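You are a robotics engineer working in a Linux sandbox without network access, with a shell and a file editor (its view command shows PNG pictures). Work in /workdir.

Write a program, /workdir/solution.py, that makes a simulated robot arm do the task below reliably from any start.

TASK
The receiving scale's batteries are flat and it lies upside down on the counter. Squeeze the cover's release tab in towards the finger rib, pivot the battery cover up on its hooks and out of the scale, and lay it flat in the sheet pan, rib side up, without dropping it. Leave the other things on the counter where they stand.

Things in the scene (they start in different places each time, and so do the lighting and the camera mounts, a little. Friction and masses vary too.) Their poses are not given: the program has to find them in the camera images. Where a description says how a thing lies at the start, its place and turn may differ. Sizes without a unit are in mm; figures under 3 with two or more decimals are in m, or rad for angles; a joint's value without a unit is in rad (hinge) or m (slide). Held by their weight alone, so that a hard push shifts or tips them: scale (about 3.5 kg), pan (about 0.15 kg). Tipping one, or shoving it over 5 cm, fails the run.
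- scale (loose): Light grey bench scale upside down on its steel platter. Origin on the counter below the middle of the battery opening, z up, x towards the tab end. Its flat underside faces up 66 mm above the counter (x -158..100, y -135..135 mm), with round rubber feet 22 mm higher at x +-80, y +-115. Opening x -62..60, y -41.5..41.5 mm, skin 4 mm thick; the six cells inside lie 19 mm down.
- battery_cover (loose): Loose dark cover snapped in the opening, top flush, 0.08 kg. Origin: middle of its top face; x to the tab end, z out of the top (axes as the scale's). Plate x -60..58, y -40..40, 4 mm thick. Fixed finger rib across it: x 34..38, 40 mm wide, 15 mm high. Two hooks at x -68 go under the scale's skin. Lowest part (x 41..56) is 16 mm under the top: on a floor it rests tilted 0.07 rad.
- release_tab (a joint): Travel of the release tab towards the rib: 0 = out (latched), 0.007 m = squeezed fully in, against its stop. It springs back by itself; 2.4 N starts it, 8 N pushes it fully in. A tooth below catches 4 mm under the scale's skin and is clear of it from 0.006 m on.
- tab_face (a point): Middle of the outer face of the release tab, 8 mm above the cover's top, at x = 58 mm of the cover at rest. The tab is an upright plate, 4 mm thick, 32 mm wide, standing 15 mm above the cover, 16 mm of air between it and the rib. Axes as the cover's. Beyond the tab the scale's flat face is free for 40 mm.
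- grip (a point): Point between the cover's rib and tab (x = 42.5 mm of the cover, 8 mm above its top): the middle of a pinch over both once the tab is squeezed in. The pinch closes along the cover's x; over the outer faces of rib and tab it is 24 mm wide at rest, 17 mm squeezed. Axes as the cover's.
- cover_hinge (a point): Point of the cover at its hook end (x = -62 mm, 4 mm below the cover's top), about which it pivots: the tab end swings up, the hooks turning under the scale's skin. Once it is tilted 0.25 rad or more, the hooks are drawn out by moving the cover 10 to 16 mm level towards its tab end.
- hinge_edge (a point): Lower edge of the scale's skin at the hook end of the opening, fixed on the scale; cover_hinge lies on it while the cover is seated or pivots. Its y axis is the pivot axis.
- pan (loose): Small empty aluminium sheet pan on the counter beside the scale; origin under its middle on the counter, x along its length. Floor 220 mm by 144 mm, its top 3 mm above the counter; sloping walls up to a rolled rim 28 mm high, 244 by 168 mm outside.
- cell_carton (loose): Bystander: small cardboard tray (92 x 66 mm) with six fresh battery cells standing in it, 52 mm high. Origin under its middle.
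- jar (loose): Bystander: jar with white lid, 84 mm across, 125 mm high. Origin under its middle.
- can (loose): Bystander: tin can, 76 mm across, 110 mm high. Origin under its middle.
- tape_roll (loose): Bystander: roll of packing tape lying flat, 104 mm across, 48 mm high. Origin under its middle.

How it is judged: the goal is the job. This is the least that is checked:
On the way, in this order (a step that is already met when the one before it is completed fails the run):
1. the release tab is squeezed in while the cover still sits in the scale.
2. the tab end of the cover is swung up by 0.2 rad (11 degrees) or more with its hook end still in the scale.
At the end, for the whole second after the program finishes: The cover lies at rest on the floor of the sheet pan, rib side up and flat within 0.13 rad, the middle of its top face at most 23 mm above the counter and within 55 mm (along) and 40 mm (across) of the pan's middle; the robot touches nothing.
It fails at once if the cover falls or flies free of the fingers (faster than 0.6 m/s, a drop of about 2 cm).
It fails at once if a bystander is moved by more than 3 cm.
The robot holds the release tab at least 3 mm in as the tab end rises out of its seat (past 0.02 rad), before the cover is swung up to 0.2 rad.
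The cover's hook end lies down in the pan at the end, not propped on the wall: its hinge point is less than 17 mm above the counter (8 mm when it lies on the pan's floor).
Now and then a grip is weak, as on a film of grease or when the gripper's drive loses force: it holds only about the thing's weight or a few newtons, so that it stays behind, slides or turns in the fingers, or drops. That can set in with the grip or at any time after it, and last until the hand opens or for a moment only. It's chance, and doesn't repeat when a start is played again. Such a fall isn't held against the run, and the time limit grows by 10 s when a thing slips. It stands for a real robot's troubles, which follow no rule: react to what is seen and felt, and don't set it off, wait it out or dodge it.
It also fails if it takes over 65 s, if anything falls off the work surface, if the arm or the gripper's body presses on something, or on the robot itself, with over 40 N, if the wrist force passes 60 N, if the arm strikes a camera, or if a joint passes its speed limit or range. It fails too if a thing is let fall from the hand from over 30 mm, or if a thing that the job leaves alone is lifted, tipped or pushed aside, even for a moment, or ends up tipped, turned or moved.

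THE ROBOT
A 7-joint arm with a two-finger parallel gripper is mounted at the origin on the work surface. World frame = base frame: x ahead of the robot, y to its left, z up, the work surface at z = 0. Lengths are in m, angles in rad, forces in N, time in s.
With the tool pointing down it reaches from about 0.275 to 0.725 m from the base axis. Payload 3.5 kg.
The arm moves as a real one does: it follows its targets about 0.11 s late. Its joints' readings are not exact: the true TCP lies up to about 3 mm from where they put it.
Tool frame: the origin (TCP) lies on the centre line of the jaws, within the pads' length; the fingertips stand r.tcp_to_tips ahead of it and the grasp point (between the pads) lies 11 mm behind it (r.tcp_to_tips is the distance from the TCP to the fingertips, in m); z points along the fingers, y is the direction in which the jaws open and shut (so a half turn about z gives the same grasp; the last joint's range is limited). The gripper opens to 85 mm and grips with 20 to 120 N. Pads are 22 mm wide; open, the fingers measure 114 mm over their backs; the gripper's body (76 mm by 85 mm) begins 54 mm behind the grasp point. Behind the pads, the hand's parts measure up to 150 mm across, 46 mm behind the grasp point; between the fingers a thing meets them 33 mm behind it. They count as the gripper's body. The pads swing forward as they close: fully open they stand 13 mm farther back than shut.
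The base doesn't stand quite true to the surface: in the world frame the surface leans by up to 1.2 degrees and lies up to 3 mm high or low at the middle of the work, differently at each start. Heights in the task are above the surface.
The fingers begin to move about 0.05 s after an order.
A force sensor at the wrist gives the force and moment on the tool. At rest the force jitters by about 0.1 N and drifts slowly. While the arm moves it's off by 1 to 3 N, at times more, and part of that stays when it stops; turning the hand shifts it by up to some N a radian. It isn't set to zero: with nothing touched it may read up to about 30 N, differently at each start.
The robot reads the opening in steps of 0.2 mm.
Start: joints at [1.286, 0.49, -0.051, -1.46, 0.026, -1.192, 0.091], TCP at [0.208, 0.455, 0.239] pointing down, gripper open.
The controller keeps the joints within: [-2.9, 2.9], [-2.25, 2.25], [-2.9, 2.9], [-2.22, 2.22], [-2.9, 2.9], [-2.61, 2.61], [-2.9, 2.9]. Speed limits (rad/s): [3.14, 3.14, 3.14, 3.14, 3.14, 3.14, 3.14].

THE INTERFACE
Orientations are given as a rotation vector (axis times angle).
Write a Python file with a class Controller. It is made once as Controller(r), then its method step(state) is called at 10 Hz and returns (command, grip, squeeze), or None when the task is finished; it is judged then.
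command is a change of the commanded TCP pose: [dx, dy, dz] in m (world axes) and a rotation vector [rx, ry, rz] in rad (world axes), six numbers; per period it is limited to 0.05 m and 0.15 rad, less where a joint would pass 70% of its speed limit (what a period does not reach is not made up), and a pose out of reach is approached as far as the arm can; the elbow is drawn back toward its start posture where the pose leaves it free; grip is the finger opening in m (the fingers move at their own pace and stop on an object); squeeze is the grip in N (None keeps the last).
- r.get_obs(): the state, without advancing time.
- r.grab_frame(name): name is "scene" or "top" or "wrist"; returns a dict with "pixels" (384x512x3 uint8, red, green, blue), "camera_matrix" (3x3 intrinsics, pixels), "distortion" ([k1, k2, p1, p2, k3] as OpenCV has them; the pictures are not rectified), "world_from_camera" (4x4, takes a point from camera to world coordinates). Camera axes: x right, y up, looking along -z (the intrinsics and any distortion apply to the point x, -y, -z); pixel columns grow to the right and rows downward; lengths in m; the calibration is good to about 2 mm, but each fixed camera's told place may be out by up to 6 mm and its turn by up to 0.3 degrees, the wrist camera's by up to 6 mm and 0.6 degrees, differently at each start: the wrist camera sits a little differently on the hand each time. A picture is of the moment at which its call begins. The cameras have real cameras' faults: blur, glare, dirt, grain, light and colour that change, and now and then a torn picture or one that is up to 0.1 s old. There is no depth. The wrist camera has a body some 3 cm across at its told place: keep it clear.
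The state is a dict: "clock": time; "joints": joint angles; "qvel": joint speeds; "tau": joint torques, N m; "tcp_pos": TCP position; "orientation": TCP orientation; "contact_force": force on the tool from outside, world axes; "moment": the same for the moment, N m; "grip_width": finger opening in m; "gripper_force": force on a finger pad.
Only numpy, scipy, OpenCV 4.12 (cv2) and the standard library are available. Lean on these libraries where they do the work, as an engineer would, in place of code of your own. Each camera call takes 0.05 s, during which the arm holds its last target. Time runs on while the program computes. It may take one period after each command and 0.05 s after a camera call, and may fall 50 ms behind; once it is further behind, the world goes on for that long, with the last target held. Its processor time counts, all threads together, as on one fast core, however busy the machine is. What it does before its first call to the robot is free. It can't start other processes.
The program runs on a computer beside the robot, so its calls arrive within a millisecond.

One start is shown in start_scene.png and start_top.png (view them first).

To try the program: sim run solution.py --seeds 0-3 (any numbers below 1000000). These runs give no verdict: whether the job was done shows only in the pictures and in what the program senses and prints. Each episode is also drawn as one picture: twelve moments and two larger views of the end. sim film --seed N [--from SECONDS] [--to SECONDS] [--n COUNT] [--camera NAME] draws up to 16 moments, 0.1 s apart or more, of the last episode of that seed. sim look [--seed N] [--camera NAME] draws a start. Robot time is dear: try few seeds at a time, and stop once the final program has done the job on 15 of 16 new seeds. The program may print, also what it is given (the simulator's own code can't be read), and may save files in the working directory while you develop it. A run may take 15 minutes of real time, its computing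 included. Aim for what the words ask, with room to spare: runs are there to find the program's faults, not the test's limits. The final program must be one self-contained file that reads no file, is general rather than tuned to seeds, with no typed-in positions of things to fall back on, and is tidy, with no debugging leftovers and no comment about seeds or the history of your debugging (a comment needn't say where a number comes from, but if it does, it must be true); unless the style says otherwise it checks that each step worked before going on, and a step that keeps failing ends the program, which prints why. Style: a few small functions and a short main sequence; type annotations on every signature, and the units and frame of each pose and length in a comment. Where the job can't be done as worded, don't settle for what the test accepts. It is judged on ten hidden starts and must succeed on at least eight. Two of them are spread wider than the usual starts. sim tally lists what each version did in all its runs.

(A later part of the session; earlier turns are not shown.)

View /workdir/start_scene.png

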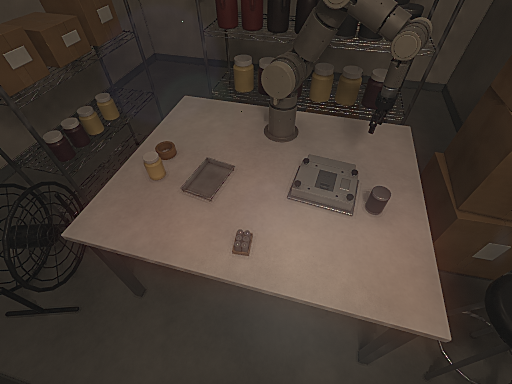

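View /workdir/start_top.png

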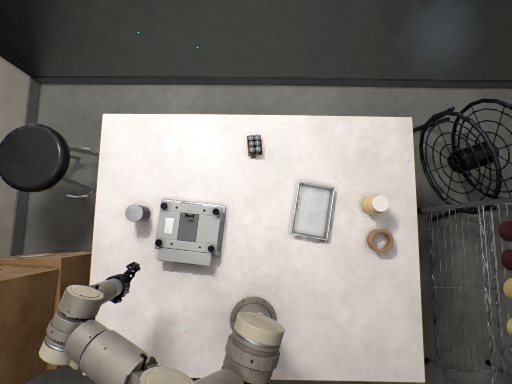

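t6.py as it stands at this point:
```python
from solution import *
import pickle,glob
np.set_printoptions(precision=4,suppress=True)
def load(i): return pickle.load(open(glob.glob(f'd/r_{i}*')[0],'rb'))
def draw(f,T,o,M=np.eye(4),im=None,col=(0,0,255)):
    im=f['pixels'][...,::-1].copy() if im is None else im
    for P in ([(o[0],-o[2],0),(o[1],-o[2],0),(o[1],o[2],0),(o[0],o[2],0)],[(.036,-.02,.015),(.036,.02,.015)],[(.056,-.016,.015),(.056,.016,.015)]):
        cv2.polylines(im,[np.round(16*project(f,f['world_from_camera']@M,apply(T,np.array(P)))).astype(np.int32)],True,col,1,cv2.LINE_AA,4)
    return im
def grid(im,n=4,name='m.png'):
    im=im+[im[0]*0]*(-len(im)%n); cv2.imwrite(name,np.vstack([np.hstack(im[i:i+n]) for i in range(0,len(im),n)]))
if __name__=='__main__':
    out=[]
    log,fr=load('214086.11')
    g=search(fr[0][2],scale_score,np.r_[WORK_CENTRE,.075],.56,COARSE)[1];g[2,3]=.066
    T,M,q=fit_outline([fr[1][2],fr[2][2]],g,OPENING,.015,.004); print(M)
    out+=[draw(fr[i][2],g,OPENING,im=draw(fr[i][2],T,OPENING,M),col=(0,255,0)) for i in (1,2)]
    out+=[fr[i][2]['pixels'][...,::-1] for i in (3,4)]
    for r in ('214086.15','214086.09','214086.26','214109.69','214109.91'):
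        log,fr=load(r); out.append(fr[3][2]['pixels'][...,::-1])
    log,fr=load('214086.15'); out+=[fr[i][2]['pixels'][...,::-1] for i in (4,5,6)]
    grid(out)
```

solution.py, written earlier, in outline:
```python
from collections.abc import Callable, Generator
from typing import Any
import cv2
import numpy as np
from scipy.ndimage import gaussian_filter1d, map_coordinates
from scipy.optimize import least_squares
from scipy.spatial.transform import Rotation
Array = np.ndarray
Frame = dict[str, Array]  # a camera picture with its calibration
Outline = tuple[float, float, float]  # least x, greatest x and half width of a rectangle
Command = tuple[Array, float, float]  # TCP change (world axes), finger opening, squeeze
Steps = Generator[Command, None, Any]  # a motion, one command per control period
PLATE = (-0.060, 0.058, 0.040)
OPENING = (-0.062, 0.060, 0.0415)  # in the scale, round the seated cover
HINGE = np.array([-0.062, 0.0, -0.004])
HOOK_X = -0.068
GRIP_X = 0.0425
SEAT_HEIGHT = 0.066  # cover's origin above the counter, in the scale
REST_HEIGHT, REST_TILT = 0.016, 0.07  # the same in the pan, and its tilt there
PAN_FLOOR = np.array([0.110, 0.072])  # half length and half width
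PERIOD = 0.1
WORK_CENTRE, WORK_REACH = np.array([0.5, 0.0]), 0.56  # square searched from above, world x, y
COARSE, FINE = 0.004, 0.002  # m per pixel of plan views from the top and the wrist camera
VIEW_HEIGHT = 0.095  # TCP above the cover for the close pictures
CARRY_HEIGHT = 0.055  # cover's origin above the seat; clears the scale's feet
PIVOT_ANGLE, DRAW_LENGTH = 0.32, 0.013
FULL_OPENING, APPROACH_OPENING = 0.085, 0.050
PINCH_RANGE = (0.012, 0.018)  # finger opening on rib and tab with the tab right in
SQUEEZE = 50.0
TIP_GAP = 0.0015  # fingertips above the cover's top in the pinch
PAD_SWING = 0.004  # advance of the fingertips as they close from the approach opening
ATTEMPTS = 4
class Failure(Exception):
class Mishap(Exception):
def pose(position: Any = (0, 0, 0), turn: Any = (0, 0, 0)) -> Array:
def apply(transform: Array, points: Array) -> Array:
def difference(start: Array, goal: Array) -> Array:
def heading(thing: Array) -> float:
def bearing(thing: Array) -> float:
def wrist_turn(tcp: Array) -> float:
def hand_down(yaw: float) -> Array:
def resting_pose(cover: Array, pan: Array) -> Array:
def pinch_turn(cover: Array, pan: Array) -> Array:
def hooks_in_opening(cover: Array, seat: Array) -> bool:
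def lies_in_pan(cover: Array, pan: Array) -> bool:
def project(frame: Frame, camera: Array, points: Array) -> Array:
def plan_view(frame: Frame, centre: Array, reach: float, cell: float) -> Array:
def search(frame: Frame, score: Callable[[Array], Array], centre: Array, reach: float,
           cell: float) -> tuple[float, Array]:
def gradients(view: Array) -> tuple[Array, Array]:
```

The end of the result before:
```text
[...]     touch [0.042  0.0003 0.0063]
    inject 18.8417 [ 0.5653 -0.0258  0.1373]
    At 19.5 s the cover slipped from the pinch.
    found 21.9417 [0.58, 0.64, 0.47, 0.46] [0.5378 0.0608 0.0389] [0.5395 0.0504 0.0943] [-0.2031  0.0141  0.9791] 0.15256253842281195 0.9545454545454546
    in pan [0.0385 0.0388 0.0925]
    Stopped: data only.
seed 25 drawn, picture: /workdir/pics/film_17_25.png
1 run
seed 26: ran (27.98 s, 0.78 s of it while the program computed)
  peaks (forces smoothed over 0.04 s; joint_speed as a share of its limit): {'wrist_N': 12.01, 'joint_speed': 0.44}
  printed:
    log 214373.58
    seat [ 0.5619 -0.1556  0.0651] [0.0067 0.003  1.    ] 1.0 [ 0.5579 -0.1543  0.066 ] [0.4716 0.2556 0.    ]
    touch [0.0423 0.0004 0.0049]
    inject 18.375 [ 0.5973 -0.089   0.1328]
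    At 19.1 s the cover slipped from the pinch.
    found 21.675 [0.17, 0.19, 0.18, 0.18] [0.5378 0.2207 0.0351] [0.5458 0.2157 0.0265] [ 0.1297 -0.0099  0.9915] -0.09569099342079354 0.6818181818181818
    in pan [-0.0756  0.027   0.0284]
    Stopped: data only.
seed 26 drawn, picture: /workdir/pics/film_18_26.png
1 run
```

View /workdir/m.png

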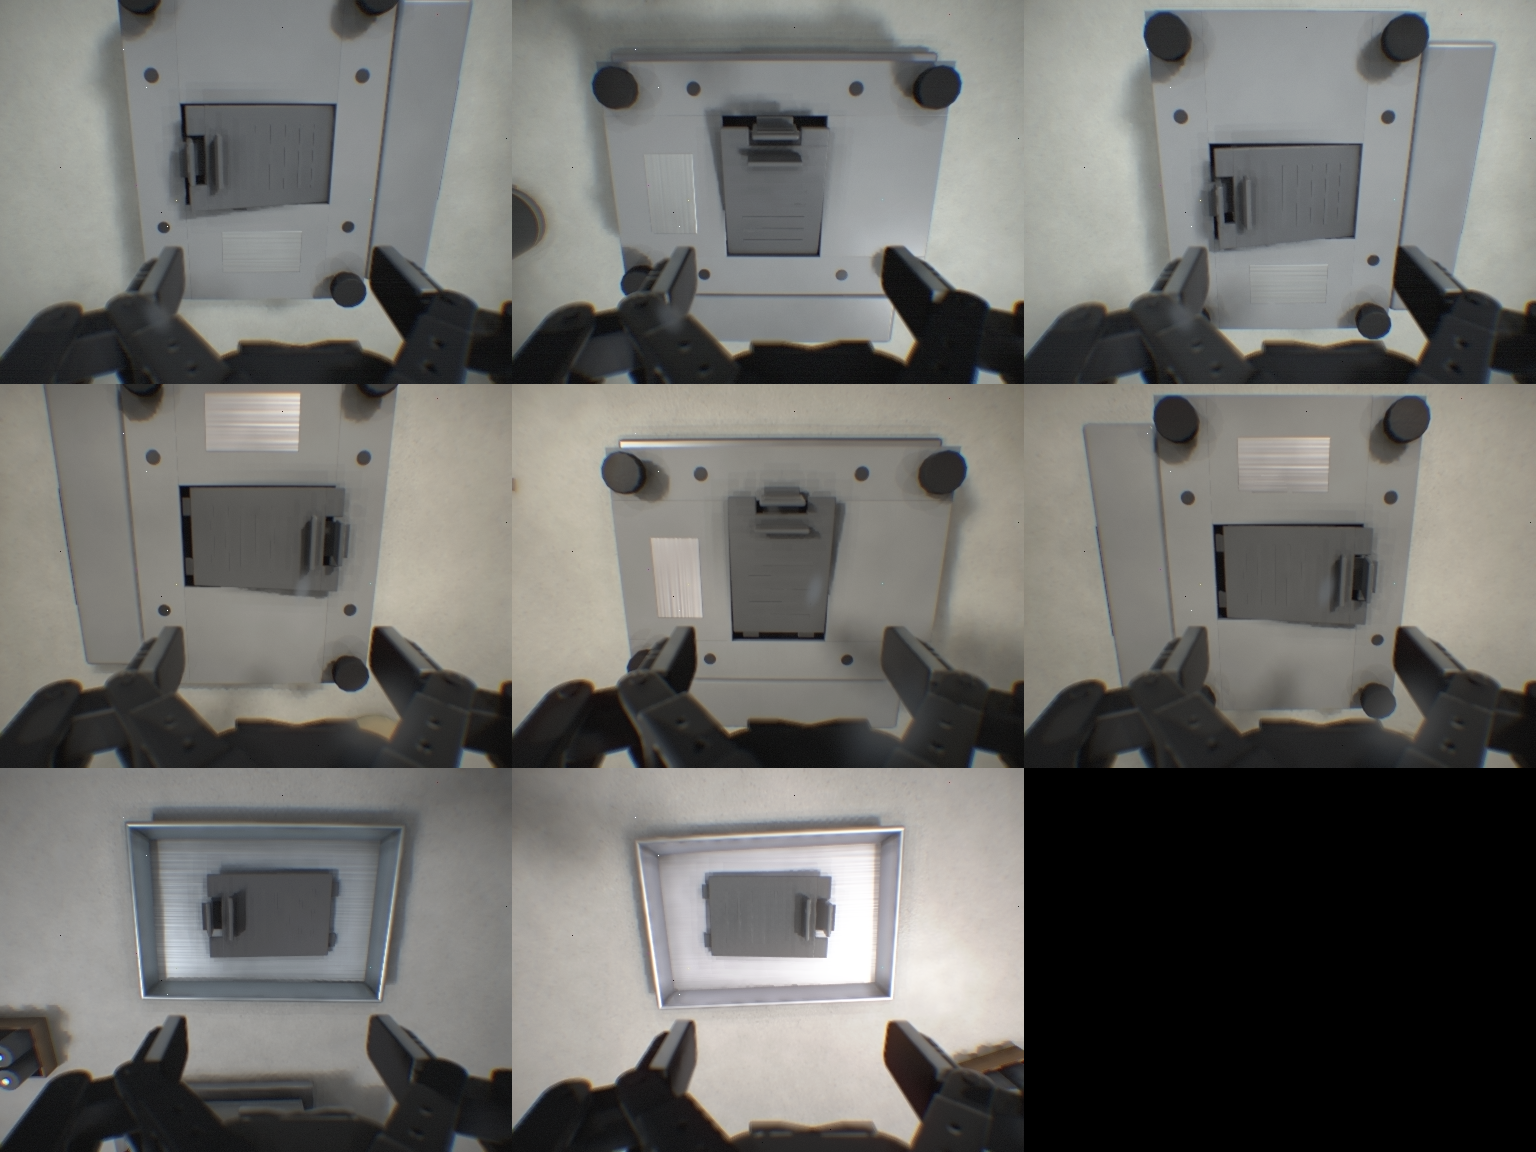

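```bash
cd /workdir; python3 -c "
from t6 import *
out=[]
for r in ('214320','214346','214373'):
    out+=[f['pixels'][...,::-1] for n,s,f in load(r)[1][3:]]
grid(out,3)"
```

View /workdir/m.png

View /workdir/pics/film_18_26.png

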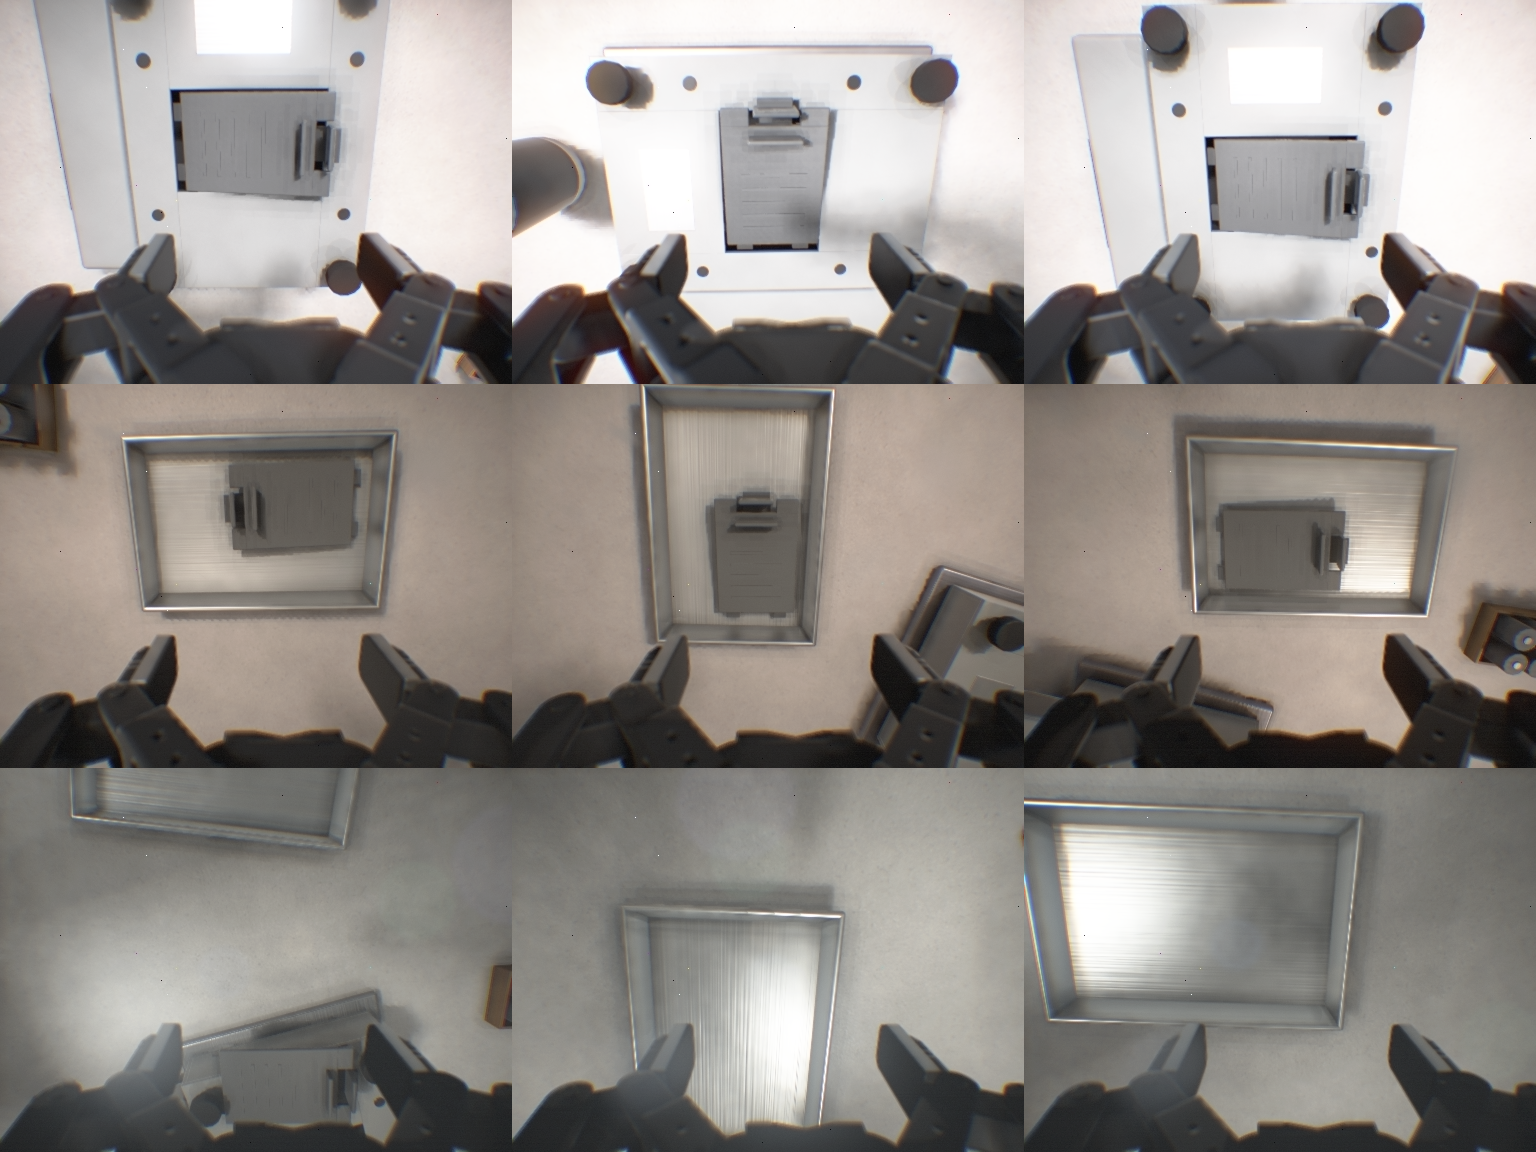

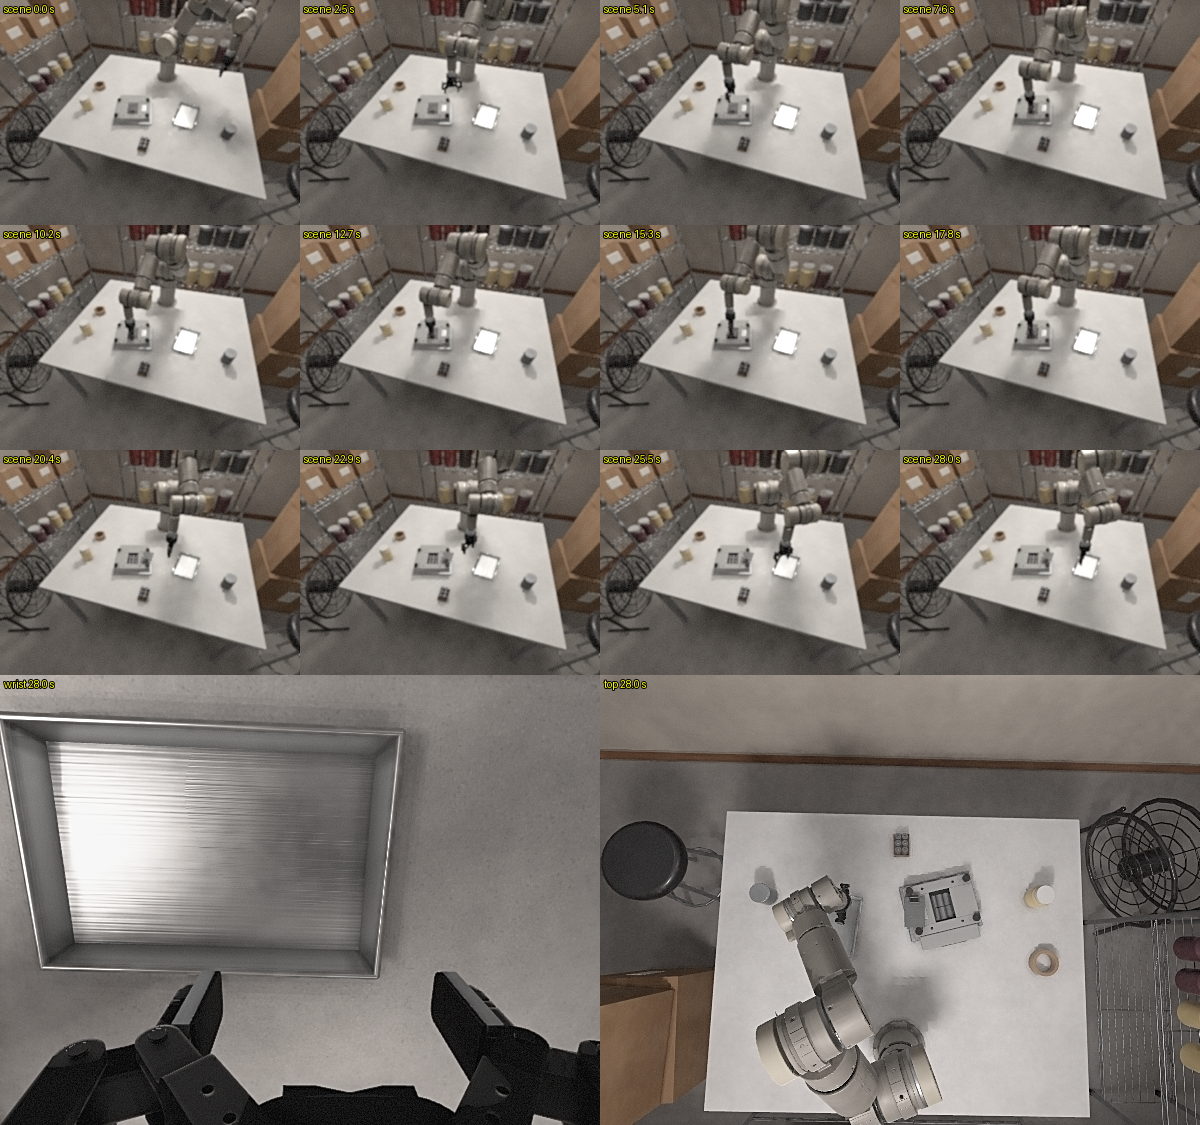

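```bash
cd /workdir; cat > t8.py <<'E'
from t6 import *
import time,sys
from scipy.optimize import differential_evolution
def pin(frame,camera,points):
    local = apply(np.linalg.inv(camera), points) * [1, -1, -1]
    im=local@frame['camera_matrix'].T
    return im[...,:2]/im[...,2:]
def rectify(f,M):
    return {**f,'pixels':cv2.undistort(f['pixels'],f['camera_matrix'],f['distortion']),'distortion':np.zeros(5),'world_from_camera':f['world_from_camera']@M}
# start, end (mm), signed: brighter to the left of the direction
E=np.array([(-56,40,0,54,40,0,0,14),(-56,-40,0,54,-40,0,0,14),(-60,-36,0,-60,36,0,0,12),(58,23,0,58,37,0,0,4),(58,-23,0,58,-37,0,0,4),
 (34,17,15,34,-17,15,1,9),(38,-17,15,38,17,15,1,9),(54,13,15,54,-13,15,1,6),(58,-13,15,58,13,15,1,6)],float)
P=np.concatenate([np.linspace(e[:3],e[3:6],int(e[7])) for e in E])/1000
N=np.concatenate([np.tile(np.cross([0,0,1],(e[3:6]-e[:3])/np.linalg.norm(e[3:6]-e[:3])),(int(e[7]),1)) for e in E])
S=np.concatenate([[e[6]]*int(e[7]) for e in E])>0
def fit_cover(frames,guess,eps=.015,sig=1.,seed=0):
    fields=[]
    for f in frames:
        g=np.dstack(gradients(cv2.GaussianBlur(np.log(f['pixels'].mean(2,dtype=np.float32)+8),(0,0),sig)))
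        fields.append(g/np.sqrt((g**2).sum(2,keepdims=True)+eps**2))
    # slide along the line of sight
    def cost(v):
        v=v.reshape(6,-1).T
        R=Rotation.from_rotvec(v[:,3:]).as_matrix()
        p=apply(guess,P@R.transpose(0,2,1)+v[:,None,:3]); n=N@R.transpose(0,2,1)@guess[:3,:3].T
        tot=0
        for f,fl in zip(frames,fields):
            uv=pin(f,f['world_from_camera'],p); d=pin(f,f['world_from_camera'],p+.001*n)-uv
            r=(cv2.remap(fl,uv.astype(np.float32),None,cv2.INTER_LINEAR)*d).sum(2)/np.linalg.norm(d,axis=2)
            tot=tot+np.where(S,r*abs(r),r*r).mean(1)
        return -tot/len(frames)
    b=np.array([.015,.015,.03,.4,.4,.12])
    r=differential_evolution(cost,np.c_[-b,b],popsize=40,maxiter=120,tol=.003,recombination=.9,mutation=(.3,.8),strategy=STR,vectorized=True,updating='deferred',polish=False,rng=seed)
    return guess@pose(r.x[:3],r.x[3:]),-r.fun
STR=sys.argv[1] if len(sys.argv)>1 else 'rand1bin'
def prep(r):
    log,fr=load(r)
    g=search(fr[0][2],scale_score,np.r_[WORK_CENTRE,.075],.56,COARSE)[1];g[2,3]=.066
    T,M,q=fit_outline([fr[1][2],fr[2][2]],g,OPENING,.015,.004)
    return T,[rectify(f,M) for n,s,f in fr],fr
if __name__=='__main__':
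  out=[]
  for r in ('214215','214237','214320','214346','214086.15','214086.11'):
    seat,F,fr=prep(r)
    near=apply(pose(fr[5][1]['tcp_pos']),np.zeros(3))
    found=[search(F[3],cover_score,np.r_[near[:2],seat[2,3]+z],.12,FINE) for z in (-.048,-.025,0,.015,.03)]
    m,g=max(found,key=lambda x:x[0]); print(r,[round(f[0],2) for f in found],(np.linalg.inv(seat)@g)[:3,3])
    for sel in ([3],[3,4,5]):
      for seed in range(3):
        t=time.process_time();T,q=fit_cover([F[i] for i in sel],g,seed=seed);L=np.linalg.inv(seat)@T
        print('  ',sel,L[:3,3],L[:3,2],round(heading(L),3),'grip',apply(L,np.array([.0425,0,0])),round(q,3),round(time.process_time()-t,2))
    out+=[cv2.resize(draw(F[i],T,PLATE)[60:290,130:380],None,fx=1.3,fy=1.3) for i in (3,4,5)]
  grid(out,6)
E
python3 t8.py
```

View /workdir/m.png

```text
214215 [0.31, 0.38, 0.68, 0.71, 0.64] [ 0.0022 -0.0003  0.015 ]
   [3] [-0.0025 -0.0021  0.0208] [-0.3732 -0.0478  0.9265] -0.019 grip [ 0.0369 -0.0029  0.0366] 0.934 0.55
   [3] [-0.0038 -0.0021  0.021 ] [-0.3217 -0.0407  0.946 ] -0.012 grip [ 0.0364 -0.0025  0.0346] 0.93 0.5
   [3] [-0.0026 -0.0021  0.0212] [-0.3734 -0.0273  0.9273] -0.021 grip [ 0.0369 -0.0029  0.0371] 0.933 0.54
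   [3, 4, 5] [-0.0051  0.0005  0.0065] [-0.201  -0.037   0.9789] -0.012 grip [ 0.0366 -0.      0.0151] 0.895 0.66
   [3, 4, 5] [-0.0051  0.0007  0.0067] [-0.1962 -0.0144  0.9805] -0.011 grip [0.0365 0.0002 0.015 ] 0.894 0.68
   [3, 4, 5] [-0.0051  0.0006  0.0066] [-0.201  -0.0234  0.9793] -0.009 grip [0.0366 0.0002 0.0151] 0.896 0.65
214237 [0.34, 0.44, 0.65, 0.68, 0.7] [0.0039 0.0022 0.0301]
   [3] [ 0.0058 -0.0005  0.0058] [-0.1192 -0.0205  0.9927] 0.008 grip [ 0.048  -0.0002  0.0109] 0.88 0.4
   [3] [ 0.006  -0.0005  0.0056] [-0.1231 -0.017   0.9922] 0.009 grip [ 0.0482 -0.0001  0.0109] 0.879 0.41
   [3] [ 0.0059 -0.0006  0.0054] [-0.1187 -0.0235  0.9926] 0.008 grip [ 0.0481 -0.0003  0.0104] 0.879 0.43
   [3, 4, 5] [ 0.0057 -0.0008  0.0069] [-0.1499  0.023   0.9884] 0.014 grip [ 0.0478 -0.0002  0.0133] 0.85 0.68
   [3, 4, 5] [ 0.0058 -0.0008  0.0066] [-0.1512  0.0261  0.9882] 0.015 grip [ 0.0478 -0.0002  0.013 ] 0.849 0.64
   [3, 4, 5] [ 0.0058 -0.0008  0.0068] [-0.1501  0.0158  0.9885] 0.015 grip [ 0.0478 -0.0002  0.0131] 0.849 0.75
214320 [0.29, 0.38, 0.68, 0.73, 0.68] [0.0001 0.     0.015 ]
   [3] [ 0.0038 -0.0016  0.0104] [-0.1935  0.0262  0.9807] -0.007 grip [ 0.0455 -0.0019  0.0186] 0.872 0.53
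   [3] [ 0.0037 -0.0017  0.0101] [-0.1869  0.0328  0.9818] -0.008 grip [ 0.0455 -0.002   0.0181] 0.872 0.43
   [3] [ 0.0039 -0.0017  0.0093] [-0.1896  0.0326  0.9813] -0.008 grip [ 0.0456 -0.002   0.0174] 0.872 0.52
   [3, 4, 5] [ 0.0047 -0.0016  0.0056] [-0.1279 -0.0129  0.9917] 0.002 grip [ 0.0468 -0.0016  0.011 ] 0.865 0.61
   [3, 4, 5] [ 0.0047 -0.0015  0.0054] [-0.1325 -0.0091  0.9911] 0.0 grip [ 0.0468 -0.0015  0.0111] 0.865 0.63
   [3, 4, 5] [ 0.0047 -0.0015  0.0056] [-0.13   -0.0119  0.9914] -0.001 grip [ 0.0468 -0.0016  0.0111] 0.866 0.69
214346 [0.61, 0.64, 0.47, 0.51, 0.41] [ 0.0662  0.3313 -0.0239]
   [3] [ 0.0679  0.3313 -0.0247] [0.0828 0.0798 0.9934] 0.27 grip [ 0.1086  0.3426 -0.029 ] 0.825 0.38
   [3] [ 0.0679  0.3312 -0.0252] [0.0834 0.0956 0.9919] 0.271 grip [ 0.1086  0.3425 -0.0297] 0.826 0.42
   [3] [ 0.0679  0.3312 -0.0254] [0.0857 0.0874 0.9925] 0.272 grip [ 0.1086  0.3425 -0.0299] 0.825 0.37
   [3, 4, 5] [ 0.0689  0.3334 -0.0516] [ 0.0072 -0.0827  0.9965] 0.302 grip [ 0.1095  0.3461 -0.0508] 0.728 0.67
   [3, 4, 5] [ 0.069   0.3335 -0.0514] [ 0.0077 -0.0802  0.9967] 0.305 grip [ 0.1095  0.3463 -0.0507] 0.727 0.65
   [3, 4, 5] [ 0.0689  0.3335 -0.052 ] [ 0.0051 -0.065   0.9979] 0.305 grip [ 0.1094  0.3463 -0.0514] 0.728 0.64
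214086.15 [0.52, 0.48, 0.41, 0.31, 0.28] [-0.0738 -0.2855 -0.0497]
   [3] [-0.0748 -0.2825 -0.0439] [-0.0016  0.0855  0.9963] 0.201 grip [-0.0331 -0.274  -0.0446] 0.801 0.47
   [3] [-0.0748 -0.2823 -0.0439] [-0.0126  0.1026  0.9946] 0.203 grip [-0.0332 -0.2738 -0.0442] 0.8 0.43
   [3] [-0.0748 -0.2825 -0.0436] [-0.0186  0.1     0.9948] 0.201 grip [-0.0332 -0.2741 -0.0437] 0.801 0.42
   [3, 4, 5] [-0.0716 -0.2864 -0.0526] [-0.0058 -0.0977  0.9952] 0.229 grip [-0.0302 -0.2768 -0.0514] 0.796 0.58
   [3, 4, 5] [-0.0716 -0.2863 -0.0526] [-0.0079 -0.1025  0.9947] 0.226 grip [-0.0302 -0.2767 -0.0513] 0.797 0.53
   [3, 4, 5] [-0.0716 -0.2863 -0.0528] [-0.0039 -0.1089  0.994 ] 0.226 grip [-0.0302 -0.2768 -0.0515] 0.797 0.55
214086.11 [0.55, 0.57, 0.36, 0.35, 0.41] [ 0.1544 -0.434  -0.0228]
   [3] [ 0.1563 -0.4372 -0.0527] [-0.0653  0.01    0.9978] 0.098 grip [ 0.1985 -0.433  -0.05  ] 0.802 0.34
   [3] [ 0.1563 -0.4373 -0.0528] [-0.065   0.0258  0.9975] 0.098 grip [ 0.1986 -0.4331 -0.0501] 0.8 0.34
   [3] [ 0.1562 -0.437  -0.0528] [-0.0596  0.0345  0.9976] 0.091 grip [ 0.1985 -0.4331 -0.0504] 0.801 0.34
   [3, 4, 5] [ 0.1561 -0.4371 -0.0527] [-0.0611  0.0489  0.9969] 0.085 grip [ 0.1984 -0.4335 -0.0503] 0.758 0.59
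   [3, 4, 5] [ 0.1562 -0.4371 -0.052 ] [-0.0681  0.0309  0.9972] 0.084 grip [ 0.1984 -0.4335 -0.0493] 0.758 0.57
   [3, 4, 5] [ 0.1562 -0.4371 -0.0517] [-0.0686  0.0249  0.9973] 0.082 grip [ 0.1985 -0.4336 -0.0489] 0.758 0.57
```

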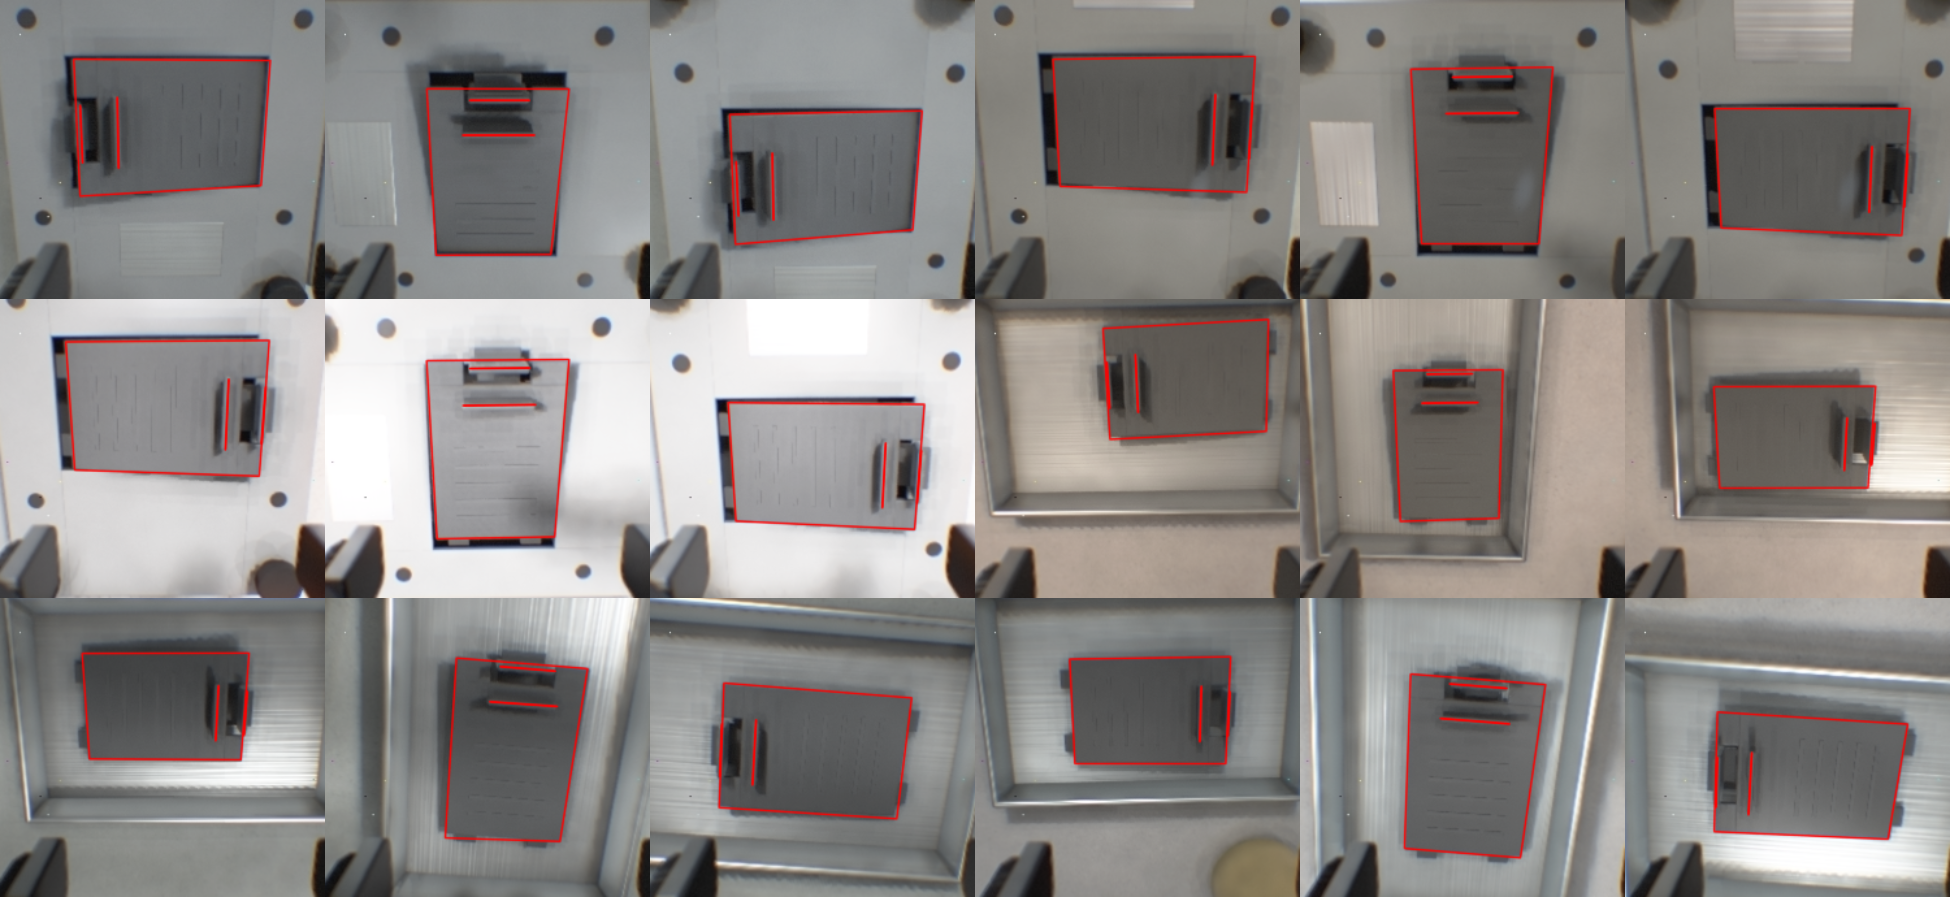

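```bash
cd /workdir; cat > t9.py <<'E'
from t8 import *
import solution
def cs(view,eps=.02):
    gx, gy = gradients(view)
    energy = gx ** 2 + gy ** 2 + eps ** 2
    across, along = gx ** 2 / energy, gy ** 2 / energy
    a, b = 32, 22
    def patch(image, x, y, length, width):
        mean = cv2.blur(image, (round(length / FINE) | 1, round(width / FINE) | 1))
        column, row = a + round(x / FINE), b + round(y / FINE)
        return mean[row:, column:][:len(view) - 2 * b, :len(view) - 2 * a]
    lines = across - along
    parts = [patch(lines, PLATE[0], 0, 0.006, 0.074), patch(lines, PLATE[1], 0, 0.006, 0.074),
             patch(-lines, 0, PLATE[2], 0.110, 0.006), patch(-lines, 0, -PLATE[2], 0.110, 0.006),
             patch(lines, 0.042, 0, 0.020, 0.030)]
    return np.maximum(parts, 0.02).prod(axis=0) ** 0.2 - patch(along, -0.014, 0, 0.080, 0.062)
out=[]
for r,i in [('213813',8),('213813',10),('213813',2),('214373',3),('214373',4),('214373',5)]+[(r,3) for r in ('214086.09','214086.26','214109.69','214109.91','214262','214286')]:
    seat,F,fr=prep(r); near=fr[i][1]['tcp_pos']; res=[]
    for eps in (.02,.01):
        found=[search(F[i],lambda v:cs(v,eps),np.r_[near[:2],seat[2,3]+z],.17,FINE) for z in (-.048,-.025,0,.025)]
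        m,g=max(found,key=lambda x:x[0]); T,q=fit_cover([F[i]],g); res+=[round(m,2),round(q,2),round(T[2,3]-seat[2,3],3)]
    print(r,i,np.array(res)); out.append(draw(F[i],T,PLATE))
grid(out)
E
python3 t9.py
```

View /workdir/m.png

```text
213813 8 [ 0.56   0.81  -0.057  0.49   0.81  -0.057]
213813 10 [0.29  0.56  0.033 0.3   0.56  0.033]
213813 2 [ 0.74   0.94  -0.004  0.72   0.94  -0.004]
214373 3 [0.44  0.69  0.012 0.43  0.69  0.011]
214373 4 [ 0.19   0.54  -0.062  0.18   0.18  -0.002]
214373 5 [ 0.43   0.51  -0.027  0.42   0.51  -0.027]
214086.09 3 [ 0.68  0.86 -0.04  0.68  0.86 -0.04]
214086.26 3 [ 0.61   0.77  -0.038  0.56   0.77  -0.038]
214109.69 3 [ 0.25   0.8   -0.052  0.22   0.64   0.001]
214109.91 3 [ 0.61   0.84  -0.043  0.61   0.84  -0.043]
214262 3 [ 0.69   0.88  -0.05   0.66   0.89  -0.051]
214286 3 [ 0.71   0.85  -0.049  0.65   0.85  -0.049]
```

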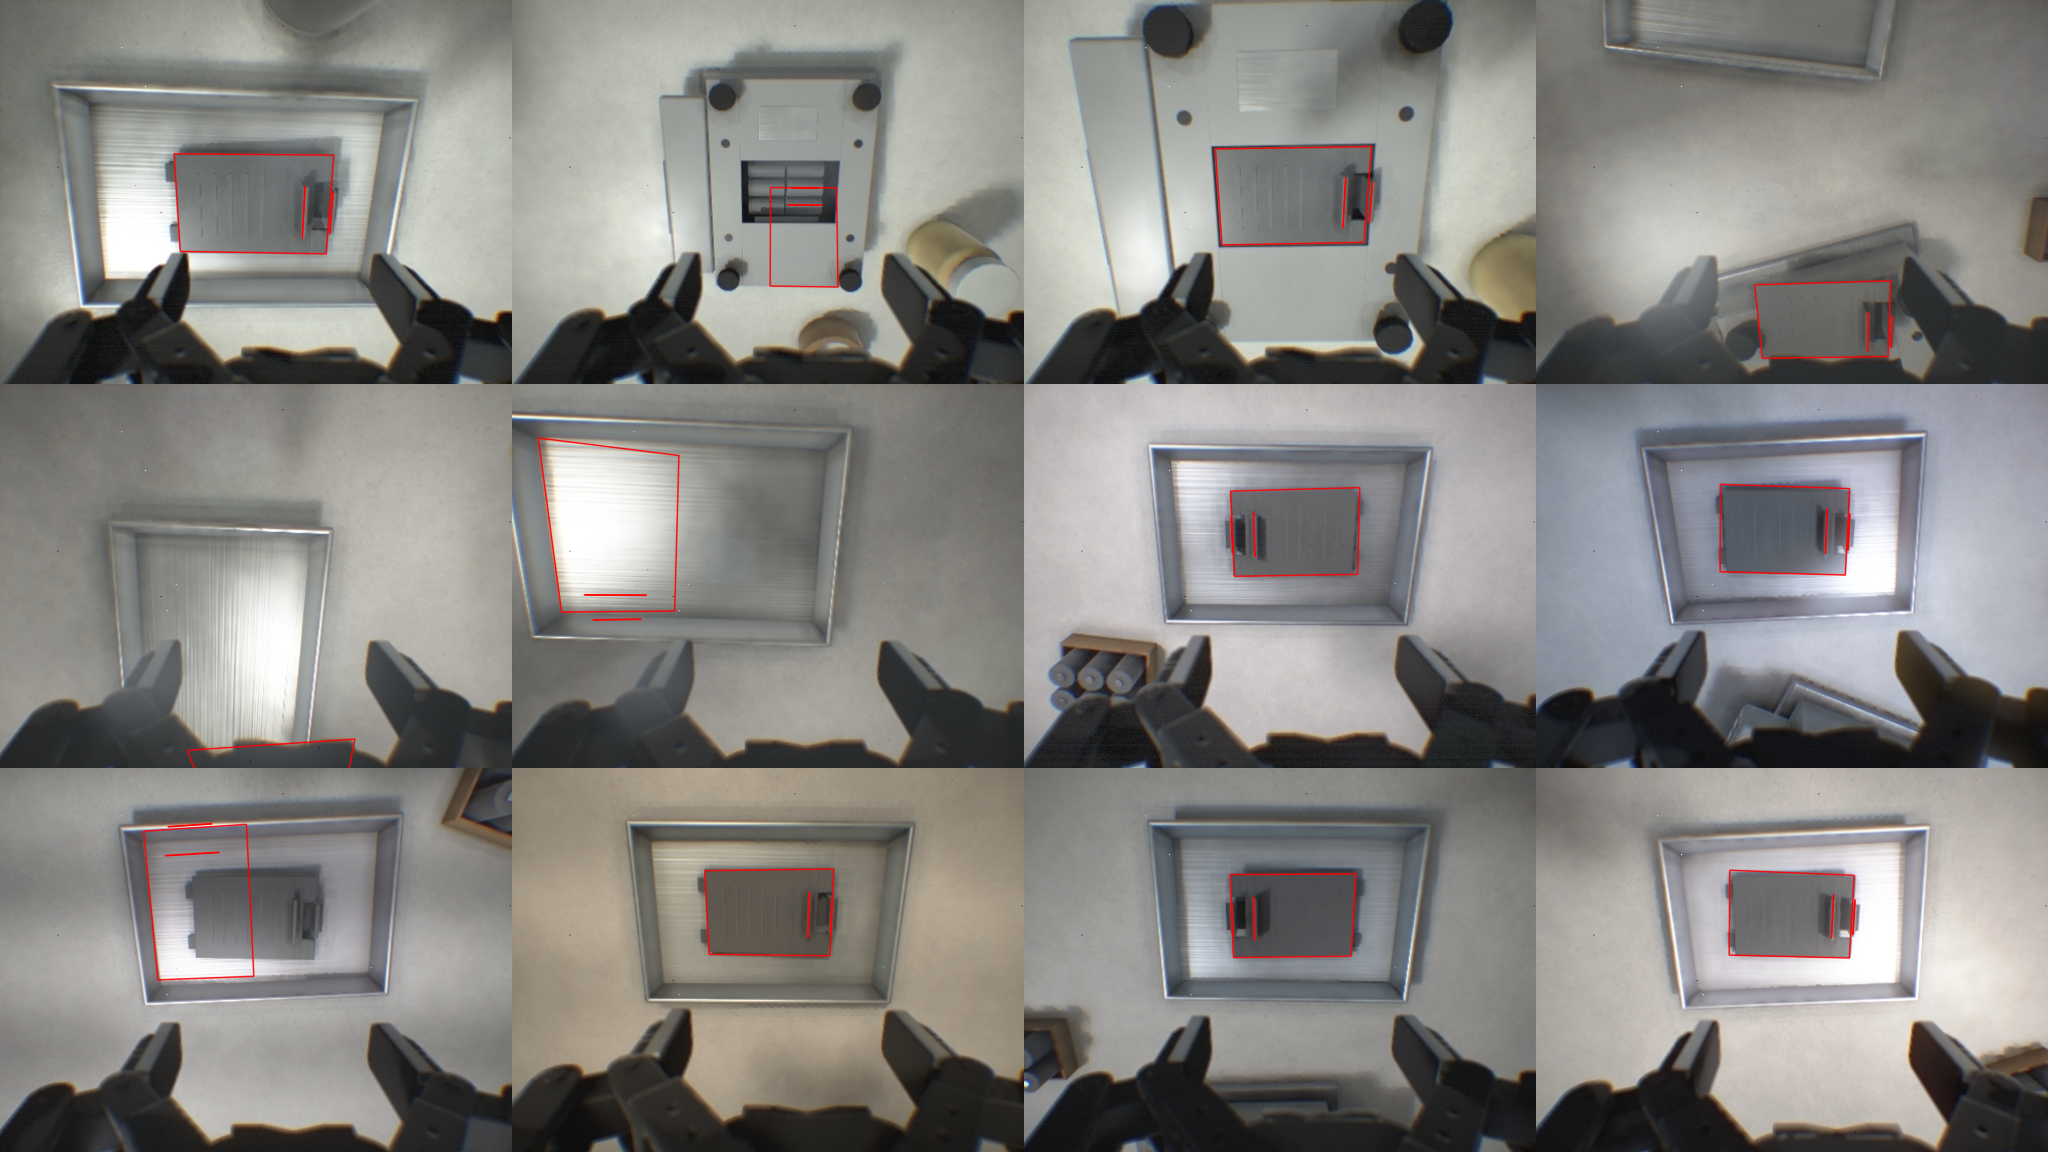

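```bash
cd /workdir; cat > t10.py <<'E'
from t8 import *
out=[]
for r in ('214109.69','214086.15','214346'):
    seat,F,fr=prep(r); near=fr[3][1]['tcp_pos']
    v=plan_view(F[3],np.r_[near[:2],seat[2,3]-.048],.13,FINE); gx,gy=gradients(v); e=gx**2+gy**2+.02**2
    out+=[cv2.resize(np.clip(x,0,255).astype(np.uint8),None,fx=4,fy=4,interpolation=0) for x in ((v-3.5)*120,gx**2/e*255,gy**2/e*255)]
grid(out,3)
E
python3 t10.py
```

View /workdir/m.png

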